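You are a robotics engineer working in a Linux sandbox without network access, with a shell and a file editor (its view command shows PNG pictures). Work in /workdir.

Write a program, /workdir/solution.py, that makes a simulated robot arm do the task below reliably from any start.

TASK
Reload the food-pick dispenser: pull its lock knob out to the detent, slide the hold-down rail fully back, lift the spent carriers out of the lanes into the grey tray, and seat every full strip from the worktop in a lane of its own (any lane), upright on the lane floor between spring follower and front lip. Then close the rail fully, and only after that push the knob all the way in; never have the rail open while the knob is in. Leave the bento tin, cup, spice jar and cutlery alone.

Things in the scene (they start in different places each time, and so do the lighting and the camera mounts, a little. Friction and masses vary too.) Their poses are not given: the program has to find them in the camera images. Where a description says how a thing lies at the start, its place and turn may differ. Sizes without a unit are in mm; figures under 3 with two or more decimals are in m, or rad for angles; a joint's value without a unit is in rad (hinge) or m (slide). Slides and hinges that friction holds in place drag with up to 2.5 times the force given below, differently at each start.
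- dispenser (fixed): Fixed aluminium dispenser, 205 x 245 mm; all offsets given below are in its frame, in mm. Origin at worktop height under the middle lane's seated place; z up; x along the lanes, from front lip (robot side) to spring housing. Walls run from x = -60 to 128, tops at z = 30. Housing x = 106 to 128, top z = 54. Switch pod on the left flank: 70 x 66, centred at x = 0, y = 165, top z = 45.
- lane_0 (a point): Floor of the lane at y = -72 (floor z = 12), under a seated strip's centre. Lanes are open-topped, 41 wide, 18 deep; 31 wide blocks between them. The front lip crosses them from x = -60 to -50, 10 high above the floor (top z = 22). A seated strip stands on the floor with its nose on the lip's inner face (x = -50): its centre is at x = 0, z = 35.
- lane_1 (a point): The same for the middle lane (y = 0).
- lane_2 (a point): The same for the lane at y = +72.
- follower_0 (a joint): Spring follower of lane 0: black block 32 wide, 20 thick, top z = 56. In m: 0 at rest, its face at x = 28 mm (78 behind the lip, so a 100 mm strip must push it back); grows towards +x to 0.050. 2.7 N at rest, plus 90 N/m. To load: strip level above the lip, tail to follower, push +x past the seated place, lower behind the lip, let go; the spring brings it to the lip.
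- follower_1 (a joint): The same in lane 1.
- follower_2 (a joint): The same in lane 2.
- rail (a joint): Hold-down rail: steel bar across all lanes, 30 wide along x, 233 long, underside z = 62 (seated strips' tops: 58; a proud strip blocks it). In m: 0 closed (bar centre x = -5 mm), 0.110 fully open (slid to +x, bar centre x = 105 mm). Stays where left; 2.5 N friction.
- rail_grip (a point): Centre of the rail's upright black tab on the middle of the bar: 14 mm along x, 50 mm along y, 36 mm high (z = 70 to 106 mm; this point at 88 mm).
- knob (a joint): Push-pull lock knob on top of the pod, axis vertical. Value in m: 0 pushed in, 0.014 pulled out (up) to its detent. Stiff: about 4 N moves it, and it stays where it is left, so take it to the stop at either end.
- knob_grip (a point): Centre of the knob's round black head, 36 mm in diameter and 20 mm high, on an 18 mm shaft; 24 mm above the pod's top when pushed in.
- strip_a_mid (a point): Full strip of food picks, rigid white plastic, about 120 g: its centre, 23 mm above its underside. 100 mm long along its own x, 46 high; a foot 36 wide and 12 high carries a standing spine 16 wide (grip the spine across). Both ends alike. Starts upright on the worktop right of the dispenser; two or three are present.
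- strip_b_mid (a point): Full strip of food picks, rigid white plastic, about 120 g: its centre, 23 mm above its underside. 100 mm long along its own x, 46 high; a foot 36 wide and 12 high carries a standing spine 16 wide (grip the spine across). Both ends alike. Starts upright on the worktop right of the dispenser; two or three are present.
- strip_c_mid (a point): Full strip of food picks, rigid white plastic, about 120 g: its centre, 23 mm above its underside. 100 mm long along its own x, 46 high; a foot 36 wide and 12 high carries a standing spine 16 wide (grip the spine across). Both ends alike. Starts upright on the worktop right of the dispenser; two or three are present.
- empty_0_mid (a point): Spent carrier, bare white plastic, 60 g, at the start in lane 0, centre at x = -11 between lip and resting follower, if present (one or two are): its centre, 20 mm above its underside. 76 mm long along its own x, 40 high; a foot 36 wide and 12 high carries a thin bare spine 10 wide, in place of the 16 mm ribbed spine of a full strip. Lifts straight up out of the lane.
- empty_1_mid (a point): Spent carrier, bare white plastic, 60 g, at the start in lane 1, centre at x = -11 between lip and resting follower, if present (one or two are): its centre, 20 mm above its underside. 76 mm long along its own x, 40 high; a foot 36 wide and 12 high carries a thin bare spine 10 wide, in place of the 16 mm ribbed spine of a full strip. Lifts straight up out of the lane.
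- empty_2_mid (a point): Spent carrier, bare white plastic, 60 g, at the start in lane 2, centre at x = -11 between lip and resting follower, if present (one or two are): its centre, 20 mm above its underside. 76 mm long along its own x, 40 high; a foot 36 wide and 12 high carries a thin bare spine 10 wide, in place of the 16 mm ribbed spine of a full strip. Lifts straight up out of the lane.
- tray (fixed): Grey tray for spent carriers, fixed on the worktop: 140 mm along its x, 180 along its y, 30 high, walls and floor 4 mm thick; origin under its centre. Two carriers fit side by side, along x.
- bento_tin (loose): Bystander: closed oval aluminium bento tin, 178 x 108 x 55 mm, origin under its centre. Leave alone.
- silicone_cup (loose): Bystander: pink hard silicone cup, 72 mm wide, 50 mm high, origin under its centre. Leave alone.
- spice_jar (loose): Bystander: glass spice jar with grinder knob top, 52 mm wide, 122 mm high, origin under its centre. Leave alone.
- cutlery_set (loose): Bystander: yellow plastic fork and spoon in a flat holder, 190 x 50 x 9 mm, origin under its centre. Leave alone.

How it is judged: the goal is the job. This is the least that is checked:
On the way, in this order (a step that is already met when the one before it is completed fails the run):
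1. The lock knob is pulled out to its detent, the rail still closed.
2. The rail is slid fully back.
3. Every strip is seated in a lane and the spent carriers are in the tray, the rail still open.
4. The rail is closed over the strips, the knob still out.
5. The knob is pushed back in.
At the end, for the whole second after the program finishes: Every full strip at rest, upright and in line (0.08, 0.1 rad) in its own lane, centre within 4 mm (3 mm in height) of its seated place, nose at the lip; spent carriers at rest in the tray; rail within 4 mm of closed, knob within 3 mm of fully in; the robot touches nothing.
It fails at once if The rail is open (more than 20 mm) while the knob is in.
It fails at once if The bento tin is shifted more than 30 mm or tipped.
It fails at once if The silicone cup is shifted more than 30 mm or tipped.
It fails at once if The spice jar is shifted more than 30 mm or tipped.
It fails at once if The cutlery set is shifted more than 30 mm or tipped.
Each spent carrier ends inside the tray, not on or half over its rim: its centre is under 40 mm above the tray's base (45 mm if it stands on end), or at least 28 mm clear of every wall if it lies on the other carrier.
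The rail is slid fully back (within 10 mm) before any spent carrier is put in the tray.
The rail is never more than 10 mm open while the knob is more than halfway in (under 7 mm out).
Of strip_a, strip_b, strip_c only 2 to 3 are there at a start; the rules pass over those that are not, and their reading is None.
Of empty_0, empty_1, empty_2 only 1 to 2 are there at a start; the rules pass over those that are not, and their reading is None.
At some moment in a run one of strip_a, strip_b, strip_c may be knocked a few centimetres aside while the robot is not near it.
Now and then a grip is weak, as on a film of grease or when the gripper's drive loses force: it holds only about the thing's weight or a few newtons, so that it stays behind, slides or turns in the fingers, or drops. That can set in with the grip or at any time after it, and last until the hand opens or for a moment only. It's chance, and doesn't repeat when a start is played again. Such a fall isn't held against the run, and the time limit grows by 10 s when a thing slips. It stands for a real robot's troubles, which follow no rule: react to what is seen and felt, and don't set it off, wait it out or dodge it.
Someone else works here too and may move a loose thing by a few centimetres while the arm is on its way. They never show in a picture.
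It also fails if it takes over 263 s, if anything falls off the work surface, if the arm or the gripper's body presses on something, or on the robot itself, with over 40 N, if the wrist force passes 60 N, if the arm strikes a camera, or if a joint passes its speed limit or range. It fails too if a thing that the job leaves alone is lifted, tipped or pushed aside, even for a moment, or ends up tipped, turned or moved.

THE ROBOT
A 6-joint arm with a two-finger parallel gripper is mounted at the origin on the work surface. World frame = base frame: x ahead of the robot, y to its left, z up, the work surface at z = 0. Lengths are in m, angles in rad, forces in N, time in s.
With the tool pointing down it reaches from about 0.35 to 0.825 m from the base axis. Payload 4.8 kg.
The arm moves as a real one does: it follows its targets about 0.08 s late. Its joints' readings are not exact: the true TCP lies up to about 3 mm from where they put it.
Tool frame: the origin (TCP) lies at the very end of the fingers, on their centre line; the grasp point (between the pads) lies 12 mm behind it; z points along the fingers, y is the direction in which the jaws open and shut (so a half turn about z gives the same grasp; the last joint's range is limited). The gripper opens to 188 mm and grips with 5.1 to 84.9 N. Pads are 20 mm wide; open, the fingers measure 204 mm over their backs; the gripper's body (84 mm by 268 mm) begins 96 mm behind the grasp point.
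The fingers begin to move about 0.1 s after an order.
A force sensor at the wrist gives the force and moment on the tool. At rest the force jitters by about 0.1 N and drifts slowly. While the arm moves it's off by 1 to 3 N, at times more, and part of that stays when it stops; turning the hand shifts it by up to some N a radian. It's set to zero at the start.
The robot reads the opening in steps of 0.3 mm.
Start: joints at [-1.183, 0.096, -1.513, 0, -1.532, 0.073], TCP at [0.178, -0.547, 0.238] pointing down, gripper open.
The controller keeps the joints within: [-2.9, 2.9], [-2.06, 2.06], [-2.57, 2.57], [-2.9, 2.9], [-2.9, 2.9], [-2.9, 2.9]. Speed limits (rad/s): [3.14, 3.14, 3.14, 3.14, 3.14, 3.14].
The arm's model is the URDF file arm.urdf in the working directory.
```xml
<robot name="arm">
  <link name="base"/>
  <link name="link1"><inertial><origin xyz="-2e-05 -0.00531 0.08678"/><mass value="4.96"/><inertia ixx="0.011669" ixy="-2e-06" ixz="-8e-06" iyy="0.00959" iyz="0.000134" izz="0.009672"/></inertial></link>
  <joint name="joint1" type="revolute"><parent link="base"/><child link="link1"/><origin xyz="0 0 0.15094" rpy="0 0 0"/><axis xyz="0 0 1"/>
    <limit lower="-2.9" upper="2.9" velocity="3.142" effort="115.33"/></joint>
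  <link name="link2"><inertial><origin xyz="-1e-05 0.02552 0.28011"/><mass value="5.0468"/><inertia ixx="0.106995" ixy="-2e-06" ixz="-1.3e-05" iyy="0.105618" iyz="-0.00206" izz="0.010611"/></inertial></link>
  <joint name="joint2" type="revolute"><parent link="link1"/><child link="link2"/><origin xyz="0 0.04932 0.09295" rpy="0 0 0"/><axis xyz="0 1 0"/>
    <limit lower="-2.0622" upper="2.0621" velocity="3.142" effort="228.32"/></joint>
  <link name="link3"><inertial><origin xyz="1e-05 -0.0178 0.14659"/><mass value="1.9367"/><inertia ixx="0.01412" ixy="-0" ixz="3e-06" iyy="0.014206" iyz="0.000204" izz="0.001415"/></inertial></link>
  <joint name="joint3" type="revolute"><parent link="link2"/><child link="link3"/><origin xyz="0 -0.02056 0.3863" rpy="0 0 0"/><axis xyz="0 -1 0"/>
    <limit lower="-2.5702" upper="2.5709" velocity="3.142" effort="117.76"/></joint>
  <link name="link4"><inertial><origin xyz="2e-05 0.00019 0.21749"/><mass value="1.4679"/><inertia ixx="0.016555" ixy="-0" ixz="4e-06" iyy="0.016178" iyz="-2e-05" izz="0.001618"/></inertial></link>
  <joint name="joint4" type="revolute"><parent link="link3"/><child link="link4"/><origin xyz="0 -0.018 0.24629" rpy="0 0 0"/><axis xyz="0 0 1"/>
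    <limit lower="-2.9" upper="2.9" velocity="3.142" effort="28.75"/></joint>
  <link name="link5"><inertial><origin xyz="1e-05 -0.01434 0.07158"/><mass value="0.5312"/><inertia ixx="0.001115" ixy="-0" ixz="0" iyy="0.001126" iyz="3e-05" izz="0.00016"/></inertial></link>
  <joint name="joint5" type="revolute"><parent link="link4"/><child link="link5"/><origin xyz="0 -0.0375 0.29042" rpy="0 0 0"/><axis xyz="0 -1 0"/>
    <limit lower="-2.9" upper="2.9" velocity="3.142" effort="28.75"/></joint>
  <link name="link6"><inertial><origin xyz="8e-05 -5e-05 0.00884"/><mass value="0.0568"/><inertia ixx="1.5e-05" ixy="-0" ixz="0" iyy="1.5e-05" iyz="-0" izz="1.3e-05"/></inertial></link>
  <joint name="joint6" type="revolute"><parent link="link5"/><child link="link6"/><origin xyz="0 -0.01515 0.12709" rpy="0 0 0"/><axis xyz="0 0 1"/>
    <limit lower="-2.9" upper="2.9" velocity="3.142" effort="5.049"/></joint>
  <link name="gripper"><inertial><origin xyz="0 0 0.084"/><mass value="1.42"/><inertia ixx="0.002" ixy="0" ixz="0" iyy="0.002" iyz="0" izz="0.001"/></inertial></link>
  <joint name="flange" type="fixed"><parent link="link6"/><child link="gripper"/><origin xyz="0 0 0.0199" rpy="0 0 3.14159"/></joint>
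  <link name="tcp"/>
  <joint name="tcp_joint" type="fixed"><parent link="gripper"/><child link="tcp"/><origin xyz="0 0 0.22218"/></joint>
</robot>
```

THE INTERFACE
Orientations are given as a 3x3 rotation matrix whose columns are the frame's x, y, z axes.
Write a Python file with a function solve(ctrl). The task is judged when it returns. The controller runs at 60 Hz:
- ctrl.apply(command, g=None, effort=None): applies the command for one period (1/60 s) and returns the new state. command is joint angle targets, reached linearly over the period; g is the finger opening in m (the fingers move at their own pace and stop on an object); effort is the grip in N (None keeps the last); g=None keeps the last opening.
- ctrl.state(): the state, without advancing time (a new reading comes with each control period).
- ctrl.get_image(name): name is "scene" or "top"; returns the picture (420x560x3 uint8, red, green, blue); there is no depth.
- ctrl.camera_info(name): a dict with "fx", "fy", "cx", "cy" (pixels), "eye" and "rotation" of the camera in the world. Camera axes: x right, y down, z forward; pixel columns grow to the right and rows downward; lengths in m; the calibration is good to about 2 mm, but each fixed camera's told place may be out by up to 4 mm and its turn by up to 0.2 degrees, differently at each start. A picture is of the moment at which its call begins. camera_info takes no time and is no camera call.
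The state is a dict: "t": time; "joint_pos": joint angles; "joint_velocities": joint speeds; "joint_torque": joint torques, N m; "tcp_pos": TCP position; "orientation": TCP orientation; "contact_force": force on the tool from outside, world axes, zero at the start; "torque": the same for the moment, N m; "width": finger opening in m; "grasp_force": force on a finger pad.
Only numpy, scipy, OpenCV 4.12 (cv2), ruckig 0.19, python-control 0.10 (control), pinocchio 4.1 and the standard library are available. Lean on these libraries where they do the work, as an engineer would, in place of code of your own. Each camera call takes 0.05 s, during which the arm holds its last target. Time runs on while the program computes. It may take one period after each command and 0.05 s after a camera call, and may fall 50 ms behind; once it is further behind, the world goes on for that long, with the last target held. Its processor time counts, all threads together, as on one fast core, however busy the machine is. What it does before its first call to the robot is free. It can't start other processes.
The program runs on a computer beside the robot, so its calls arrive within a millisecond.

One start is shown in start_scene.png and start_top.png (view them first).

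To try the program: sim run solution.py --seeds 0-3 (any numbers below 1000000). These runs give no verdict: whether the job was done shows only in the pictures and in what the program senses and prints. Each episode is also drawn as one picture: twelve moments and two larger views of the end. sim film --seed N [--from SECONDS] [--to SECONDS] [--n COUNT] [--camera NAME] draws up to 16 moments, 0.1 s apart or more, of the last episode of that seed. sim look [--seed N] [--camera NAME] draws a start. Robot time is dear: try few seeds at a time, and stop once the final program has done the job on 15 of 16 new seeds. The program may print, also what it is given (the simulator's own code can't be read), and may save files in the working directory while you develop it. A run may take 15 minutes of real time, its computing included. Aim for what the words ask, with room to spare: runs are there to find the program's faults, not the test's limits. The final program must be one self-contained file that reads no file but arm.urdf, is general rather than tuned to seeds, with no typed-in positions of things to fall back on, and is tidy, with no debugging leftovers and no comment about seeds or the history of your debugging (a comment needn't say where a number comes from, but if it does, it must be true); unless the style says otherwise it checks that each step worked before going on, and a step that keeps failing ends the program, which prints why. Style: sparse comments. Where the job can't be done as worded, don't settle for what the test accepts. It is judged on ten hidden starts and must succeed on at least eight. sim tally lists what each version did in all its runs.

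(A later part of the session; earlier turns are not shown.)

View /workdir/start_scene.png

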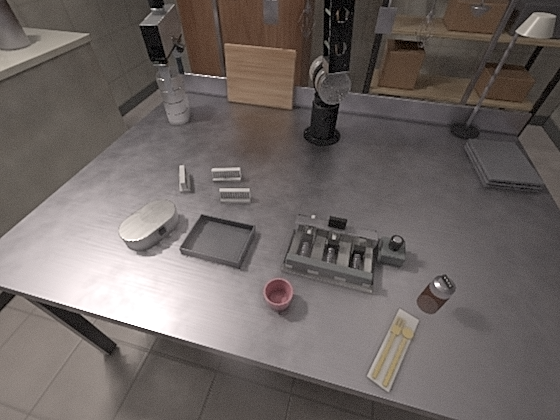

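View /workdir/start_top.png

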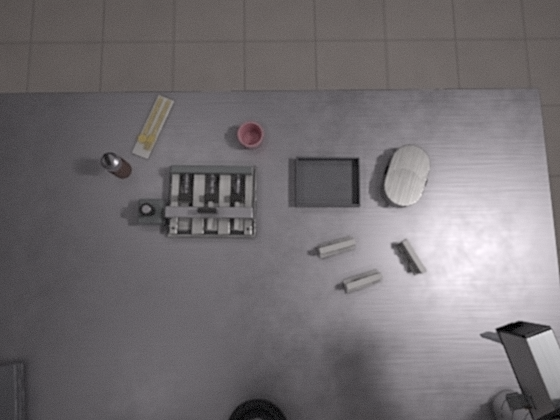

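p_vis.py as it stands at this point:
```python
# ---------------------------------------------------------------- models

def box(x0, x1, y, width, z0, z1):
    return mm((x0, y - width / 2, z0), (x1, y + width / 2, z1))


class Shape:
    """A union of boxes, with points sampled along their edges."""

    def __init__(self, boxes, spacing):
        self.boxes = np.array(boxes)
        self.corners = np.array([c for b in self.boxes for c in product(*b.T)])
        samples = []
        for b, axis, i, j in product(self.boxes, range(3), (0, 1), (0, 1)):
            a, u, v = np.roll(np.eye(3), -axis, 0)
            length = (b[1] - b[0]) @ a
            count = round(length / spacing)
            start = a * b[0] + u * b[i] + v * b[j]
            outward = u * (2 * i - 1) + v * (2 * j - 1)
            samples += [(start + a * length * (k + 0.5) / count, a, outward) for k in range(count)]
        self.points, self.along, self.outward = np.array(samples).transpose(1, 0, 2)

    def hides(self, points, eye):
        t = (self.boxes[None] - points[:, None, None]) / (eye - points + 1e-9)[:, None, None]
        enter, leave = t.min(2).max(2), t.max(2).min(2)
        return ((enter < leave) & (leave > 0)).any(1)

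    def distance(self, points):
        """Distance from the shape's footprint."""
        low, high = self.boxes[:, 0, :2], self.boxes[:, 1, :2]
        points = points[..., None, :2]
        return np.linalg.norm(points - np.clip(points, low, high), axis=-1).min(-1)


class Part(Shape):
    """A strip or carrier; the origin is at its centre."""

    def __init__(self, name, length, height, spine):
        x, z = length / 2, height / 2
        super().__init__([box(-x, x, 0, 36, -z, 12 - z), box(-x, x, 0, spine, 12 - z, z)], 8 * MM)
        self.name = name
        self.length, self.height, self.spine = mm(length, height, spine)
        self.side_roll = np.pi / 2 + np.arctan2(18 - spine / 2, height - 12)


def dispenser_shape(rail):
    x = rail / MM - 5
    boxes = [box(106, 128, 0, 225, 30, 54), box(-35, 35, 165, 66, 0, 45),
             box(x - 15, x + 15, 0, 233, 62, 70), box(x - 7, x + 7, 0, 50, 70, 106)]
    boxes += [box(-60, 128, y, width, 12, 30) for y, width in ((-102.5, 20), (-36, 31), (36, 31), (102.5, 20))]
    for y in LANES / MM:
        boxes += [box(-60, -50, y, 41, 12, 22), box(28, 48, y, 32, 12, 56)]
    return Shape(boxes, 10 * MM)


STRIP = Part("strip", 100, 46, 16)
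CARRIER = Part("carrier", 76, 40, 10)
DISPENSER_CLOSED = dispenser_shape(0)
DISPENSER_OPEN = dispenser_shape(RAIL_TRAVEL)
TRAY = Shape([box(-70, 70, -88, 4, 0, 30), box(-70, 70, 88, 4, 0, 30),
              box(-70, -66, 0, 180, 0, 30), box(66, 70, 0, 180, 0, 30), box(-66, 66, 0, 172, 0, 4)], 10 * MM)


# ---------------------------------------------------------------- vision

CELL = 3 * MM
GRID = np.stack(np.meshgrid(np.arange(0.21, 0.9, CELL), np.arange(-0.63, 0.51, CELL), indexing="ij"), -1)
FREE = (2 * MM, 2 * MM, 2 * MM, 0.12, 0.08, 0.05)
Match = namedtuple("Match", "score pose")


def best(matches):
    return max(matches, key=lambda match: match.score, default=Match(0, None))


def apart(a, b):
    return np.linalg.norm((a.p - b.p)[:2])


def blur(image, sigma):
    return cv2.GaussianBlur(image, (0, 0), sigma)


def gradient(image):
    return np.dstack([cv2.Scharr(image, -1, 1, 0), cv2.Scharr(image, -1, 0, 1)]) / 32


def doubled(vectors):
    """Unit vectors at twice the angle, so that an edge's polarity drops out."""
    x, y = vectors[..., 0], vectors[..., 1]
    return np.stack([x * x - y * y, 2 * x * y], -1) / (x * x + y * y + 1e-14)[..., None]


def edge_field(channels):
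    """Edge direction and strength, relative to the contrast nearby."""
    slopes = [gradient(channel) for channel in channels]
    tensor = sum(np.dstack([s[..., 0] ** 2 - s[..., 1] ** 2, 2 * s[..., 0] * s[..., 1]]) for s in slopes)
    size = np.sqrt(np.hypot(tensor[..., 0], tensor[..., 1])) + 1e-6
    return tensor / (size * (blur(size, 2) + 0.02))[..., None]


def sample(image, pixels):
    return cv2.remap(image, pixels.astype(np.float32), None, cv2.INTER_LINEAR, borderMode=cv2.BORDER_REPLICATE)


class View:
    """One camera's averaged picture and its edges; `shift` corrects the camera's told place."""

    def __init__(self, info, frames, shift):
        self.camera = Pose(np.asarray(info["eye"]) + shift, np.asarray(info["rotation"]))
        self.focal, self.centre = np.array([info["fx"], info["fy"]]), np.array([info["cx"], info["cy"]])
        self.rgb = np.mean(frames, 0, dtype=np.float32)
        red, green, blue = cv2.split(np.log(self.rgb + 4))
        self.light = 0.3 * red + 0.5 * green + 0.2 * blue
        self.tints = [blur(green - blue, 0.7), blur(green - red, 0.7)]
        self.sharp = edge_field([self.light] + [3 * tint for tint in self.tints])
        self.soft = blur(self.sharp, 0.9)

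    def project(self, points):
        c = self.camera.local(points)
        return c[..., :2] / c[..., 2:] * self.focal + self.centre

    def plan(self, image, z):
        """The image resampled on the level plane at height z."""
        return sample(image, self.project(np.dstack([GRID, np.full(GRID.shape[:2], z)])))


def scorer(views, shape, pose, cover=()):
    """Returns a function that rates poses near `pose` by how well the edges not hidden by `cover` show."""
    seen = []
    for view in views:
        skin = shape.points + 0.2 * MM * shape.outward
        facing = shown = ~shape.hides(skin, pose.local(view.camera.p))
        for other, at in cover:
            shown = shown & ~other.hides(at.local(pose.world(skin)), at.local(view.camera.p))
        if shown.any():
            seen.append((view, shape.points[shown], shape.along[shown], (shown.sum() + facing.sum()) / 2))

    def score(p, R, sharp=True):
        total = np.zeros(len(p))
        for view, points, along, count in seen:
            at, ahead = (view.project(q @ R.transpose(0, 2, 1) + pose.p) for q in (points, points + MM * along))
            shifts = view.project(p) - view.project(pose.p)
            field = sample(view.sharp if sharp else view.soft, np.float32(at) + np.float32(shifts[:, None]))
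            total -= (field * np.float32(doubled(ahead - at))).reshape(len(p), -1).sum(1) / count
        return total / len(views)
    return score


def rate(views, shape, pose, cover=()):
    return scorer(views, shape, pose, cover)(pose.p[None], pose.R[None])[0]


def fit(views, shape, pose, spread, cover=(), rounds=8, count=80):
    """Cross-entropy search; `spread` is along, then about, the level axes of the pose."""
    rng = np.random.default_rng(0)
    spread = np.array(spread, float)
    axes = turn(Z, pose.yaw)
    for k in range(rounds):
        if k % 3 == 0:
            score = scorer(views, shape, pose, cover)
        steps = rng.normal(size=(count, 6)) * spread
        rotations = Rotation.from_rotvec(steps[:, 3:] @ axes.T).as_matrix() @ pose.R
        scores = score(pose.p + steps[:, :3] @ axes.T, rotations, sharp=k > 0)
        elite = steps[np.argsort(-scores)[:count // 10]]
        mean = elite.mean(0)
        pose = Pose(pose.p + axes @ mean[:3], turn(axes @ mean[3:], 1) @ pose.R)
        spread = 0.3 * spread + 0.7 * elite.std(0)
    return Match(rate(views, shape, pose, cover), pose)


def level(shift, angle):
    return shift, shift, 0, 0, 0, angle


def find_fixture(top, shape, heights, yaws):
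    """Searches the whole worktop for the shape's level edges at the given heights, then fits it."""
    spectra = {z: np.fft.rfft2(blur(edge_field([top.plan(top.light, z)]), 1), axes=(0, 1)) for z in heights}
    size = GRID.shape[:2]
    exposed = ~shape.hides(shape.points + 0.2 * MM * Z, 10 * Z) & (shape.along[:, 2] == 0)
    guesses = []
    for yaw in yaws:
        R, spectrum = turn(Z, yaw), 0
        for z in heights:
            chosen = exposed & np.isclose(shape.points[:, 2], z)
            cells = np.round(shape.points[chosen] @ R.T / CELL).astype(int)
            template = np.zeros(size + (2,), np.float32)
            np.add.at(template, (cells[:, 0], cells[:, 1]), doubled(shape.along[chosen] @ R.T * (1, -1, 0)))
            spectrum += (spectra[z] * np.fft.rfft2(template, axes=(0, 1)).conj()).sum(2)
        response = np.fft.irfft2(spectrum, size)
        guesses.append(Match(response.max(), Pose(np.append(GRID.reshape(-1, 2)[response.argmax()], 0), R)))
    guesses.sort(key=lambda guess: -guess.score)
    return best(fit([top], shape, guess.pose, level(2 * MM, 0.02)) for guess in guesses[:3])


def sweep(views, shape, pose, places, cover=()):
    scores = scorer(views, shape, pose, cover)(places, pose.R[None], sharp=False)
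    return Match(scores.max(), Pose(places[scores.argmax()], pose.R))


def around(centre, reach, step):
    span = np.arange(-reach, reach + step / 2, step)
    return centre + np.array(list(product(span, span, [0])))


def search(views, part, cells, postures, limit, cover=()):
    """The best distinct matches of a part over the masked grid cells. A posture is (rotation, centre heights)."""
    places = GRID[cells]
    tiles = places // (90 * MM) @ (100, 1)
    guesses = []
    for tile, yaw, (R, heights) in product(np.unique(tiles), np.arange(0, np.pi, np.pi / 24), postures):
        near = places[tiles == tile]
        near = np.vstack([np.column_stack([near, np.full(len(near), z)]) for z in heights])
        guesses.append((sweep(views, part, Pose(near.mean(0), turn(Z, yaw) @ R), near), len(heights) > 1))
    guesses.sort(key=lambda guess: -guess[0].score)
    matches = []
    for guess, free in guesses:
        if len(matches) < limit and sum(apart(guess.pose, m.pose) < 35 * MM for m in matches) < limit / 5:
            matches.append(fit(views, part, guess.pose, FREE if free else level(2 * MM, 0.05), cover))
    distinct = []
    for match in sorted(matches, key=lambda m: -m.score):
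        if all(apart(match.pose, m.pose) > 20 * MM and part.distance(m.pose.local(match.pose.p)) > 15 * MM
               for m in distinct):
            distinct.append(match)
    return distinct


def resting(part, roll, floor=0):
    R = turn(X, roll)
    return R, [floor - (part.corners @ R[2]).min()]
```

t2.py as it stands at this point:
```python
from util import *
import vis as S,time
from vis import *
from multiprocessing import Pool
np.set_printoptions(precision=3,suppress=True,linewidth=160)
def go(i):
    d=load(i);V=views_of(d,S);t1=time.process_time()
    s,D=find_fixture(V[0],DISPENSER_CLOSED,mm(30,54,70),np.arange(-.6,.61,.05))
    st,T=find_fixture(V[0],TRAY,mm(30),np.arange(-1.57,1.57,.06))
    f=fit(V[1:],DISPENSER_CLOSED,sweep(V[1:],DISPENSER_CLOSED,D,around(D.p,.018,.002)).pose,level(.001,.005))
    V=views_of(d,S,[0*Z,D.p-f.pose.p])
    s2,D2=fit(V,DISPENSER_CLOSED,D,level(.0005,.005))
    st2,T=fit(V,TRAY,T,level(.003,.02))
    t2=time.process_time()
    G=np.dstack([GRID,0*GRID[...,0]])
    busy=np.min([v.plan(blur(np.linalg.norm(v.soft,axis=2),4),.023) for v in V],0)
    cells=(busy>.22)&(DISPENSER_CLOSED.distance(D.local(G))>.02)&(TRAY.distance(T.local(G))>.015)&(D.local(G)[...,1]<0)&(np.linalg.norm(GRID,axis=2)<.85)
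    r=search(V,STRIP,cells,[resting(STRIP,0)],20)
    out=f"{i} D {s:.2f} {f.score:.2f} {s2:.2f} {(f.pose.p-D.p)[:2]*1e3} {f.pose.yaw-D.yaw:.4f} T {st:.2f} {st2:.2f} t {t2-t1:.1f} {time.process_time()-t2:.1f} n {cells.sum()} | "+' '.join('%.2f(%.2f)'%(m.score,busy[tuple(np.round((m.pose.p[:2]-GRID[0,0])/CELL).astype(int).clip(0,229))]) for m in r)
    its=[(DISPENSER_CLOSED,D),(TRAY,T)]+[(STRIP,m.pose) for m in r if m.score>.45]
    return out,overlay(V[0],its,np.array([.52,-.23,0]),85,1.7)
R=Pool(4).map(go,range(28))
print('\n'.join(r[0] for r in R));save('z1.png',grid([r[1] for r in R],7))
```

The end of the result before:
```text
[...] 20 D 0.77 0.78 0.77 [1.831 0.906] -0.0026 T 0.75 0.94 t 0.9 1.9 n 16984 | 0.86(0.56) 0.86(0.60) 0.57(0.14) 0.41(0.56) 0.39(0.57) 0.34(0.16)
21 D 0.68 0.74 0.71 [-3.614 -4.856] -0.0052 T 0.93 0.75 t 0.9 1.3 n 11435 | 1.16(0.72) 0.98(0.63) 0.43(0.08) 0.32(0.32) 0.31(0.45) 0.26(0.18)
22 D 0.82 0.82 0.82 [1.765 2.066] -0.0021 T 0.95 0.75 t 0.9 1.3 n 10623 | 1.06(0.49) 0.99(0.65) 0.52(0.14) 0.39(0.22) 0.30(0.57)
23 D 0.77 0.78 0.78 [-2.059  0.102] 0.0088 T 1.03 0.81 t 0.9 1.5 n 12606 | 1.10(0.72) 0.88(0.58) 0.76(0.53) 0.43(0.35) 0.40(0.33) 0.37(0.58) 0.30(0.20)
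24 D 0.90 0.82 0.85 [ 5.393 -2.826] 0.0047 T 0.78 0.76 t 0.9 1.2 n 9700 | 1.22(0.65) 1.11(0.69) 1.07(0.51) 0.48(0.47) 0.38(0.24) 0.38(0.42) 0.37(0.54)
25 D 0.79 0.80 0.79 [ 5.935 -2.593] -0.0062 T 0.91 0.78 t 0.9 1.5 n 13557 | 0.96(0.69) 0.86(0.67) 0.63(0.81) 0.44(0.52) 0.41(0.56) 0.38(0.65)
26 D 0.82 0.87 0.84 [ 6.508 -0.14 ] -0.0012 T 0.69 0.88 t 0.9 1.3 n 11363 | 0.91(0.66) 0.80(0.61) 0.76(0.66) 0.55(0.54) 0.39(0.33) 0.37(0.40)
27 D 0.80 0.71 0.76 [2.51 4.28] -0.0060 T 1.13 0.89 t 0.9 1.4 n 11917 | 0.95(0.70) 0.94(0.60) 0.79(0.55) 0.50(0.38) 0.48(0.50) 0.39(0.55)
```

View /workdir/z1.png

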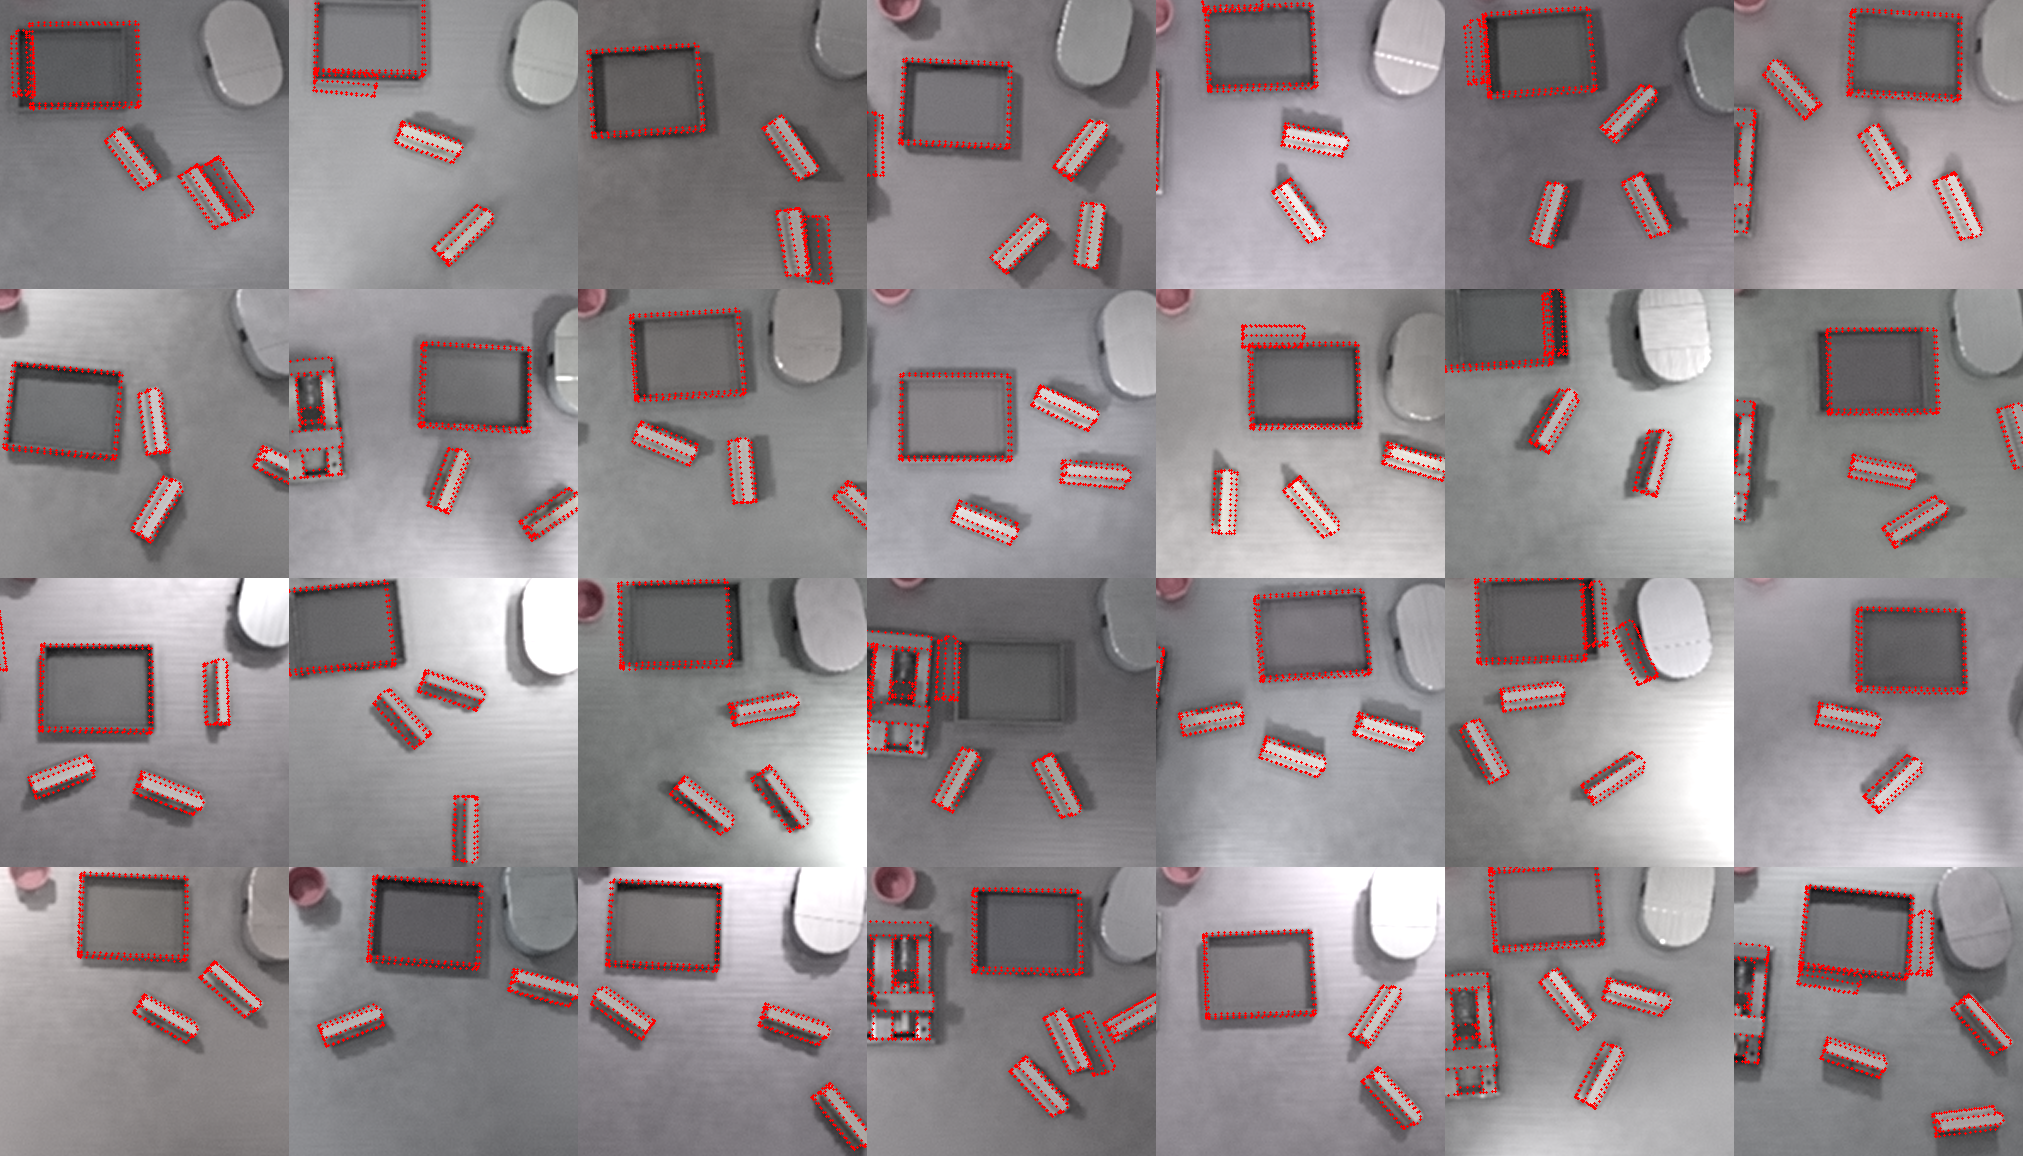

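```bash
cd /workdir; python3 - <<'E'
s=open('p_vis.py').read()
s=s.replace("count = round(length / spacing)","count = max(round(length / spacing), least)").replace("def __init__(self, boxes, spacing):","def __init__(self, boxes, spacing=10 * MM, least=0):")
s=s.replace("12 - z, z)], 8 * MM)","12 - z, z)], 12 * MM, 3)").replace("Shape(boxes, 10 * MM)","Shape(boxes)").replace("0, 4)], 10 * MM)","0, 4)])")
s=s.replace("def find_fixture(top, shape, heights, yaws):","def find_fixture(views, shape, heights, yaws, cells=True):").replace("    spectra = {","    top = views[0]\n    spectra = {")
s=s.replace("irfft2(spectrum, size)","irfft2(spectrum, size) * cells")
s=s.replace("    return best(fit([top], shape, guess.pose, level(2 * MM, 0.02)) for guess in guesses[:3])",
"""    guesses = [sweep(views, shape, pose, around(pose.p, 24 * MM, 2 * MM)) for _, pose in guesses[:3]]
    return best(fit(views, shape, pose, level(2 * MM, 0.02)) for _, pose in guesses)""")
open('p_vis.py','w').write(s)
s=open('t2.py').read()
s=s.replace("find_fixture(V[0],DISP","find_fixture(V[:1],DISP").replace("    st,T=find_fixture(V[0],TRAY,mm(30),np.arange(-1.57,1.57,.06))\n","    G=np.dstack([GRID,0*GRID[...,0]]);st=0\n")
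s=s.replace("fit(V,TRAY,T,level(.003,.02))","find_fixture(V,TRAY,mm(30),np.arange(-1.57,1.57,.06),DISPENSER_CLOSED.distance(D.local(G))>.06)").replace("busy>.22","busy>.33").replace(">.02)",">.025)").replace(">.015)",">.02)").replace("score>.45","score>.55")
open('t2.py','w').write(s)
E
cat p_head.py p_vis.py > vis.py; export OMP_NUM_THREADS=1 OPENBLAS_NUM_THREADS=1; python3 t2.py | cut -d T -f2
cat p_head.py > exp.py; cat >> exp.py <<'E'
import pickle
def solve(ctrl):
    m=pin.buildModelFromUrdf('arm.urdf');d=m.createData();f=m.getFrameId('tcp')
    s=ctrl.state();q=s['joint_pos'].copy();log=[]
    def ik(q,p,R):
        for _ in range(3):
            J=pin.computeFrameJacobian(m,d,q,f,pin.LOCAL_WORLD_ALIGNED);pin.framesForwardKinematics(m,d,q);M=d.oMf[f]
            q=q+np.linalg.solve(J,np.r_[p-M.translation,pin.log3(R@M.rotation.T)])
        return q
    a=np.r_[s['tcp_pos'],-1.256]
    for b,T in [((.45,-.3,.2,0),1.5),((.5,.15,.2,0),1.5),((.5,.15,.17,0),1.5),((.54,.15,.17,0),1.5),((.54,.153,.17,0),.5),((.54,.15,.17,0),.5),((.54,.15,.17,1.57),1.2),((.65,-.1,.15,0),1.5)]:
        b=np.array(b);n=int(T*60)
        for k in range(n+50):
            u=min(1,k/n);x=a+(b-a)*u**3*(10-15*u+6*u*u)
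            q=ik(q,x[:3],turn(Z,x[3])@np.diag([1,-1,-1.]));s=ctrl.apply(q)
            log.append(dict(s,cmd=q,x=x,g=pin.computeGeneralizedGravity(m,d,q).copy()))
        a=b
    for k in range(150):
        s=ctrl.apply(q,0.0,30);log.append(dict(s,cmd=q,x=x,g=log[-1]['g']))
    pickle.dump(log,open('data/exp.pkl','wb'))
E
sim run exp.py --seeds 0; python3 - <<'E'
import pickle,numpy as np,matplotlib.pyplot as plt
L=pickle.load(open('/workdir/data/exp.pkl','rb'));g=lambda k:np.array([s[k] for s in L]);t=g('t')
f,a=plt.subplots(6,1,figsize=(16,16))
a[0].plot(t,(g('tcp_pos')-g('x')[:,:3])*1e3);a[0].set_ylim(-10,10)
a[1].plot(t,(g('cmd')-g('joint_pos'))*1e3);a[1].set_ylim(-10,10)
a[2].plot(t,g('contact_force'));a[3].plot(t,g('torque'));a[4].plot(t,g('joint_torque')-g('g'));a[5].plot(t,g('width')*1e3,t,g('grasp_force'))
for x in a:x.grid()
plt.tight_layout();plt.savefig('/workdir/z2.png',dpi=90)
np.set_printoptions(precision=2,suppress=True,linewidth=160)
for i in np.cumsum([140,140,140,140,80,80,122,140])-1: print((g('cmd')-g('joint_pos'))[i-10:i].mean(0)*1e3,g('g')[i],g('joint_torque')[i])
E
```

View /workdir/z2.png

```text
seed 0: ran (20.17 s)
  peaks (forces smoothed over 0.04 s; joint_speed as a share of its limit): {'wrist_N': 4.04, 'joint_speed': 0.77}
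seed 0 drawn, picture: /workdir/pics/film_29_0.png
1 run
[-0.33  0.01  0.05 -0.16  0.03  0.3 ] [ -0.   -20.44  19.91  -1.02  -0.     0.  ] [-4.18 -9.42 25.67 -2.1   0.75  0.14]
[-0.09  0.01  0.04  0.28  0.11 -0.32] [ -0.   -18.76  19.91  -1.02  -0.    -0.  ] [ 2.34 -7.94 25.66 -0.05  0.79 -0.15]
[-0.08  0.03 -0.06 -0.36 -0.01  0.15] [ -0.   -18.98  19.75  -1.02  -0.    -0.  ] [ 1.13 -7.94 13.74 -1.15  0.72 -0.14]
[-0.01  0.03  0.02  0.28 -0.06 -0.  ] [ -0.   -22.4   19.75  -1.02  -0.     0.  ] [ -4.11 -11.3   25.47  -1.97  -0.79  -0.15]
[-0.09 -0.06 -0.04  0.27 -0.01  0.  ] [  0.   -22.47  19.75  -1.02  -0.    -0.  ] [  4.18 -11.86  25.29  -1.41  -0.81   0.14]
[ 0.09 -0.36 -0.34  0.27  0.15 -0.01] [  0.   -22.4   19.75  -1.02  -0.     0.  ] [ -4.19 -33.57  14.02  -0.82  -0.55  -0.13]
[ 0.09 -0.01 -0.04  0.27  0.15  0.45] [  0.   -22.4   19.75  -1.02  -0.     0.  ] [ -3.58 -33.64  13.84  -0.38  -0.25   0.14]
[ 0.02  0.03  0.09  0.21 -0.02 -0.4 ] [  0.   -31.07  19.76  -1.02  -0.     0.  ] [  4.17 -18.75  25.49  -0.06  -0.81  -0.14]
multiprocessing.pool.RemoteTraceback: 
"""
Traceback (most recent call last):
  File "/workdir/t2.py", line 8, in go
    s,D=find_fixture(V[:1],DISPENSER_CLOSED,mm(30,54,70),np.arange(-.6,.61,.05))
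        ~~~~~~~~~~~~^^^^^^^^^^^^^^^^^^^^^^^^^^^^^^^^^^^^^^^^^^^^^^^^^^^^^^^^^^^^
  File "/workdir/vis.py", line 235, in find_fixture
    response = np.fft.irfft2(spectrum, size) * cells
               ~~~~~~~~~~~~~~~~~~~~~~~~~~~~~~^~~~~~~
ValueError: operands could not be broadcast together with shapes (231,381) (52,3) 
"""

The above exception was the direct cause of the following exception:

Traceback (most recent call last):
  File "/workdir/t2.py", line 22, in <module>
    R=Pool(4).map(go,range(28))
ValueError: operands could not be broadcast together with shapes (231,381) (52,3)
```

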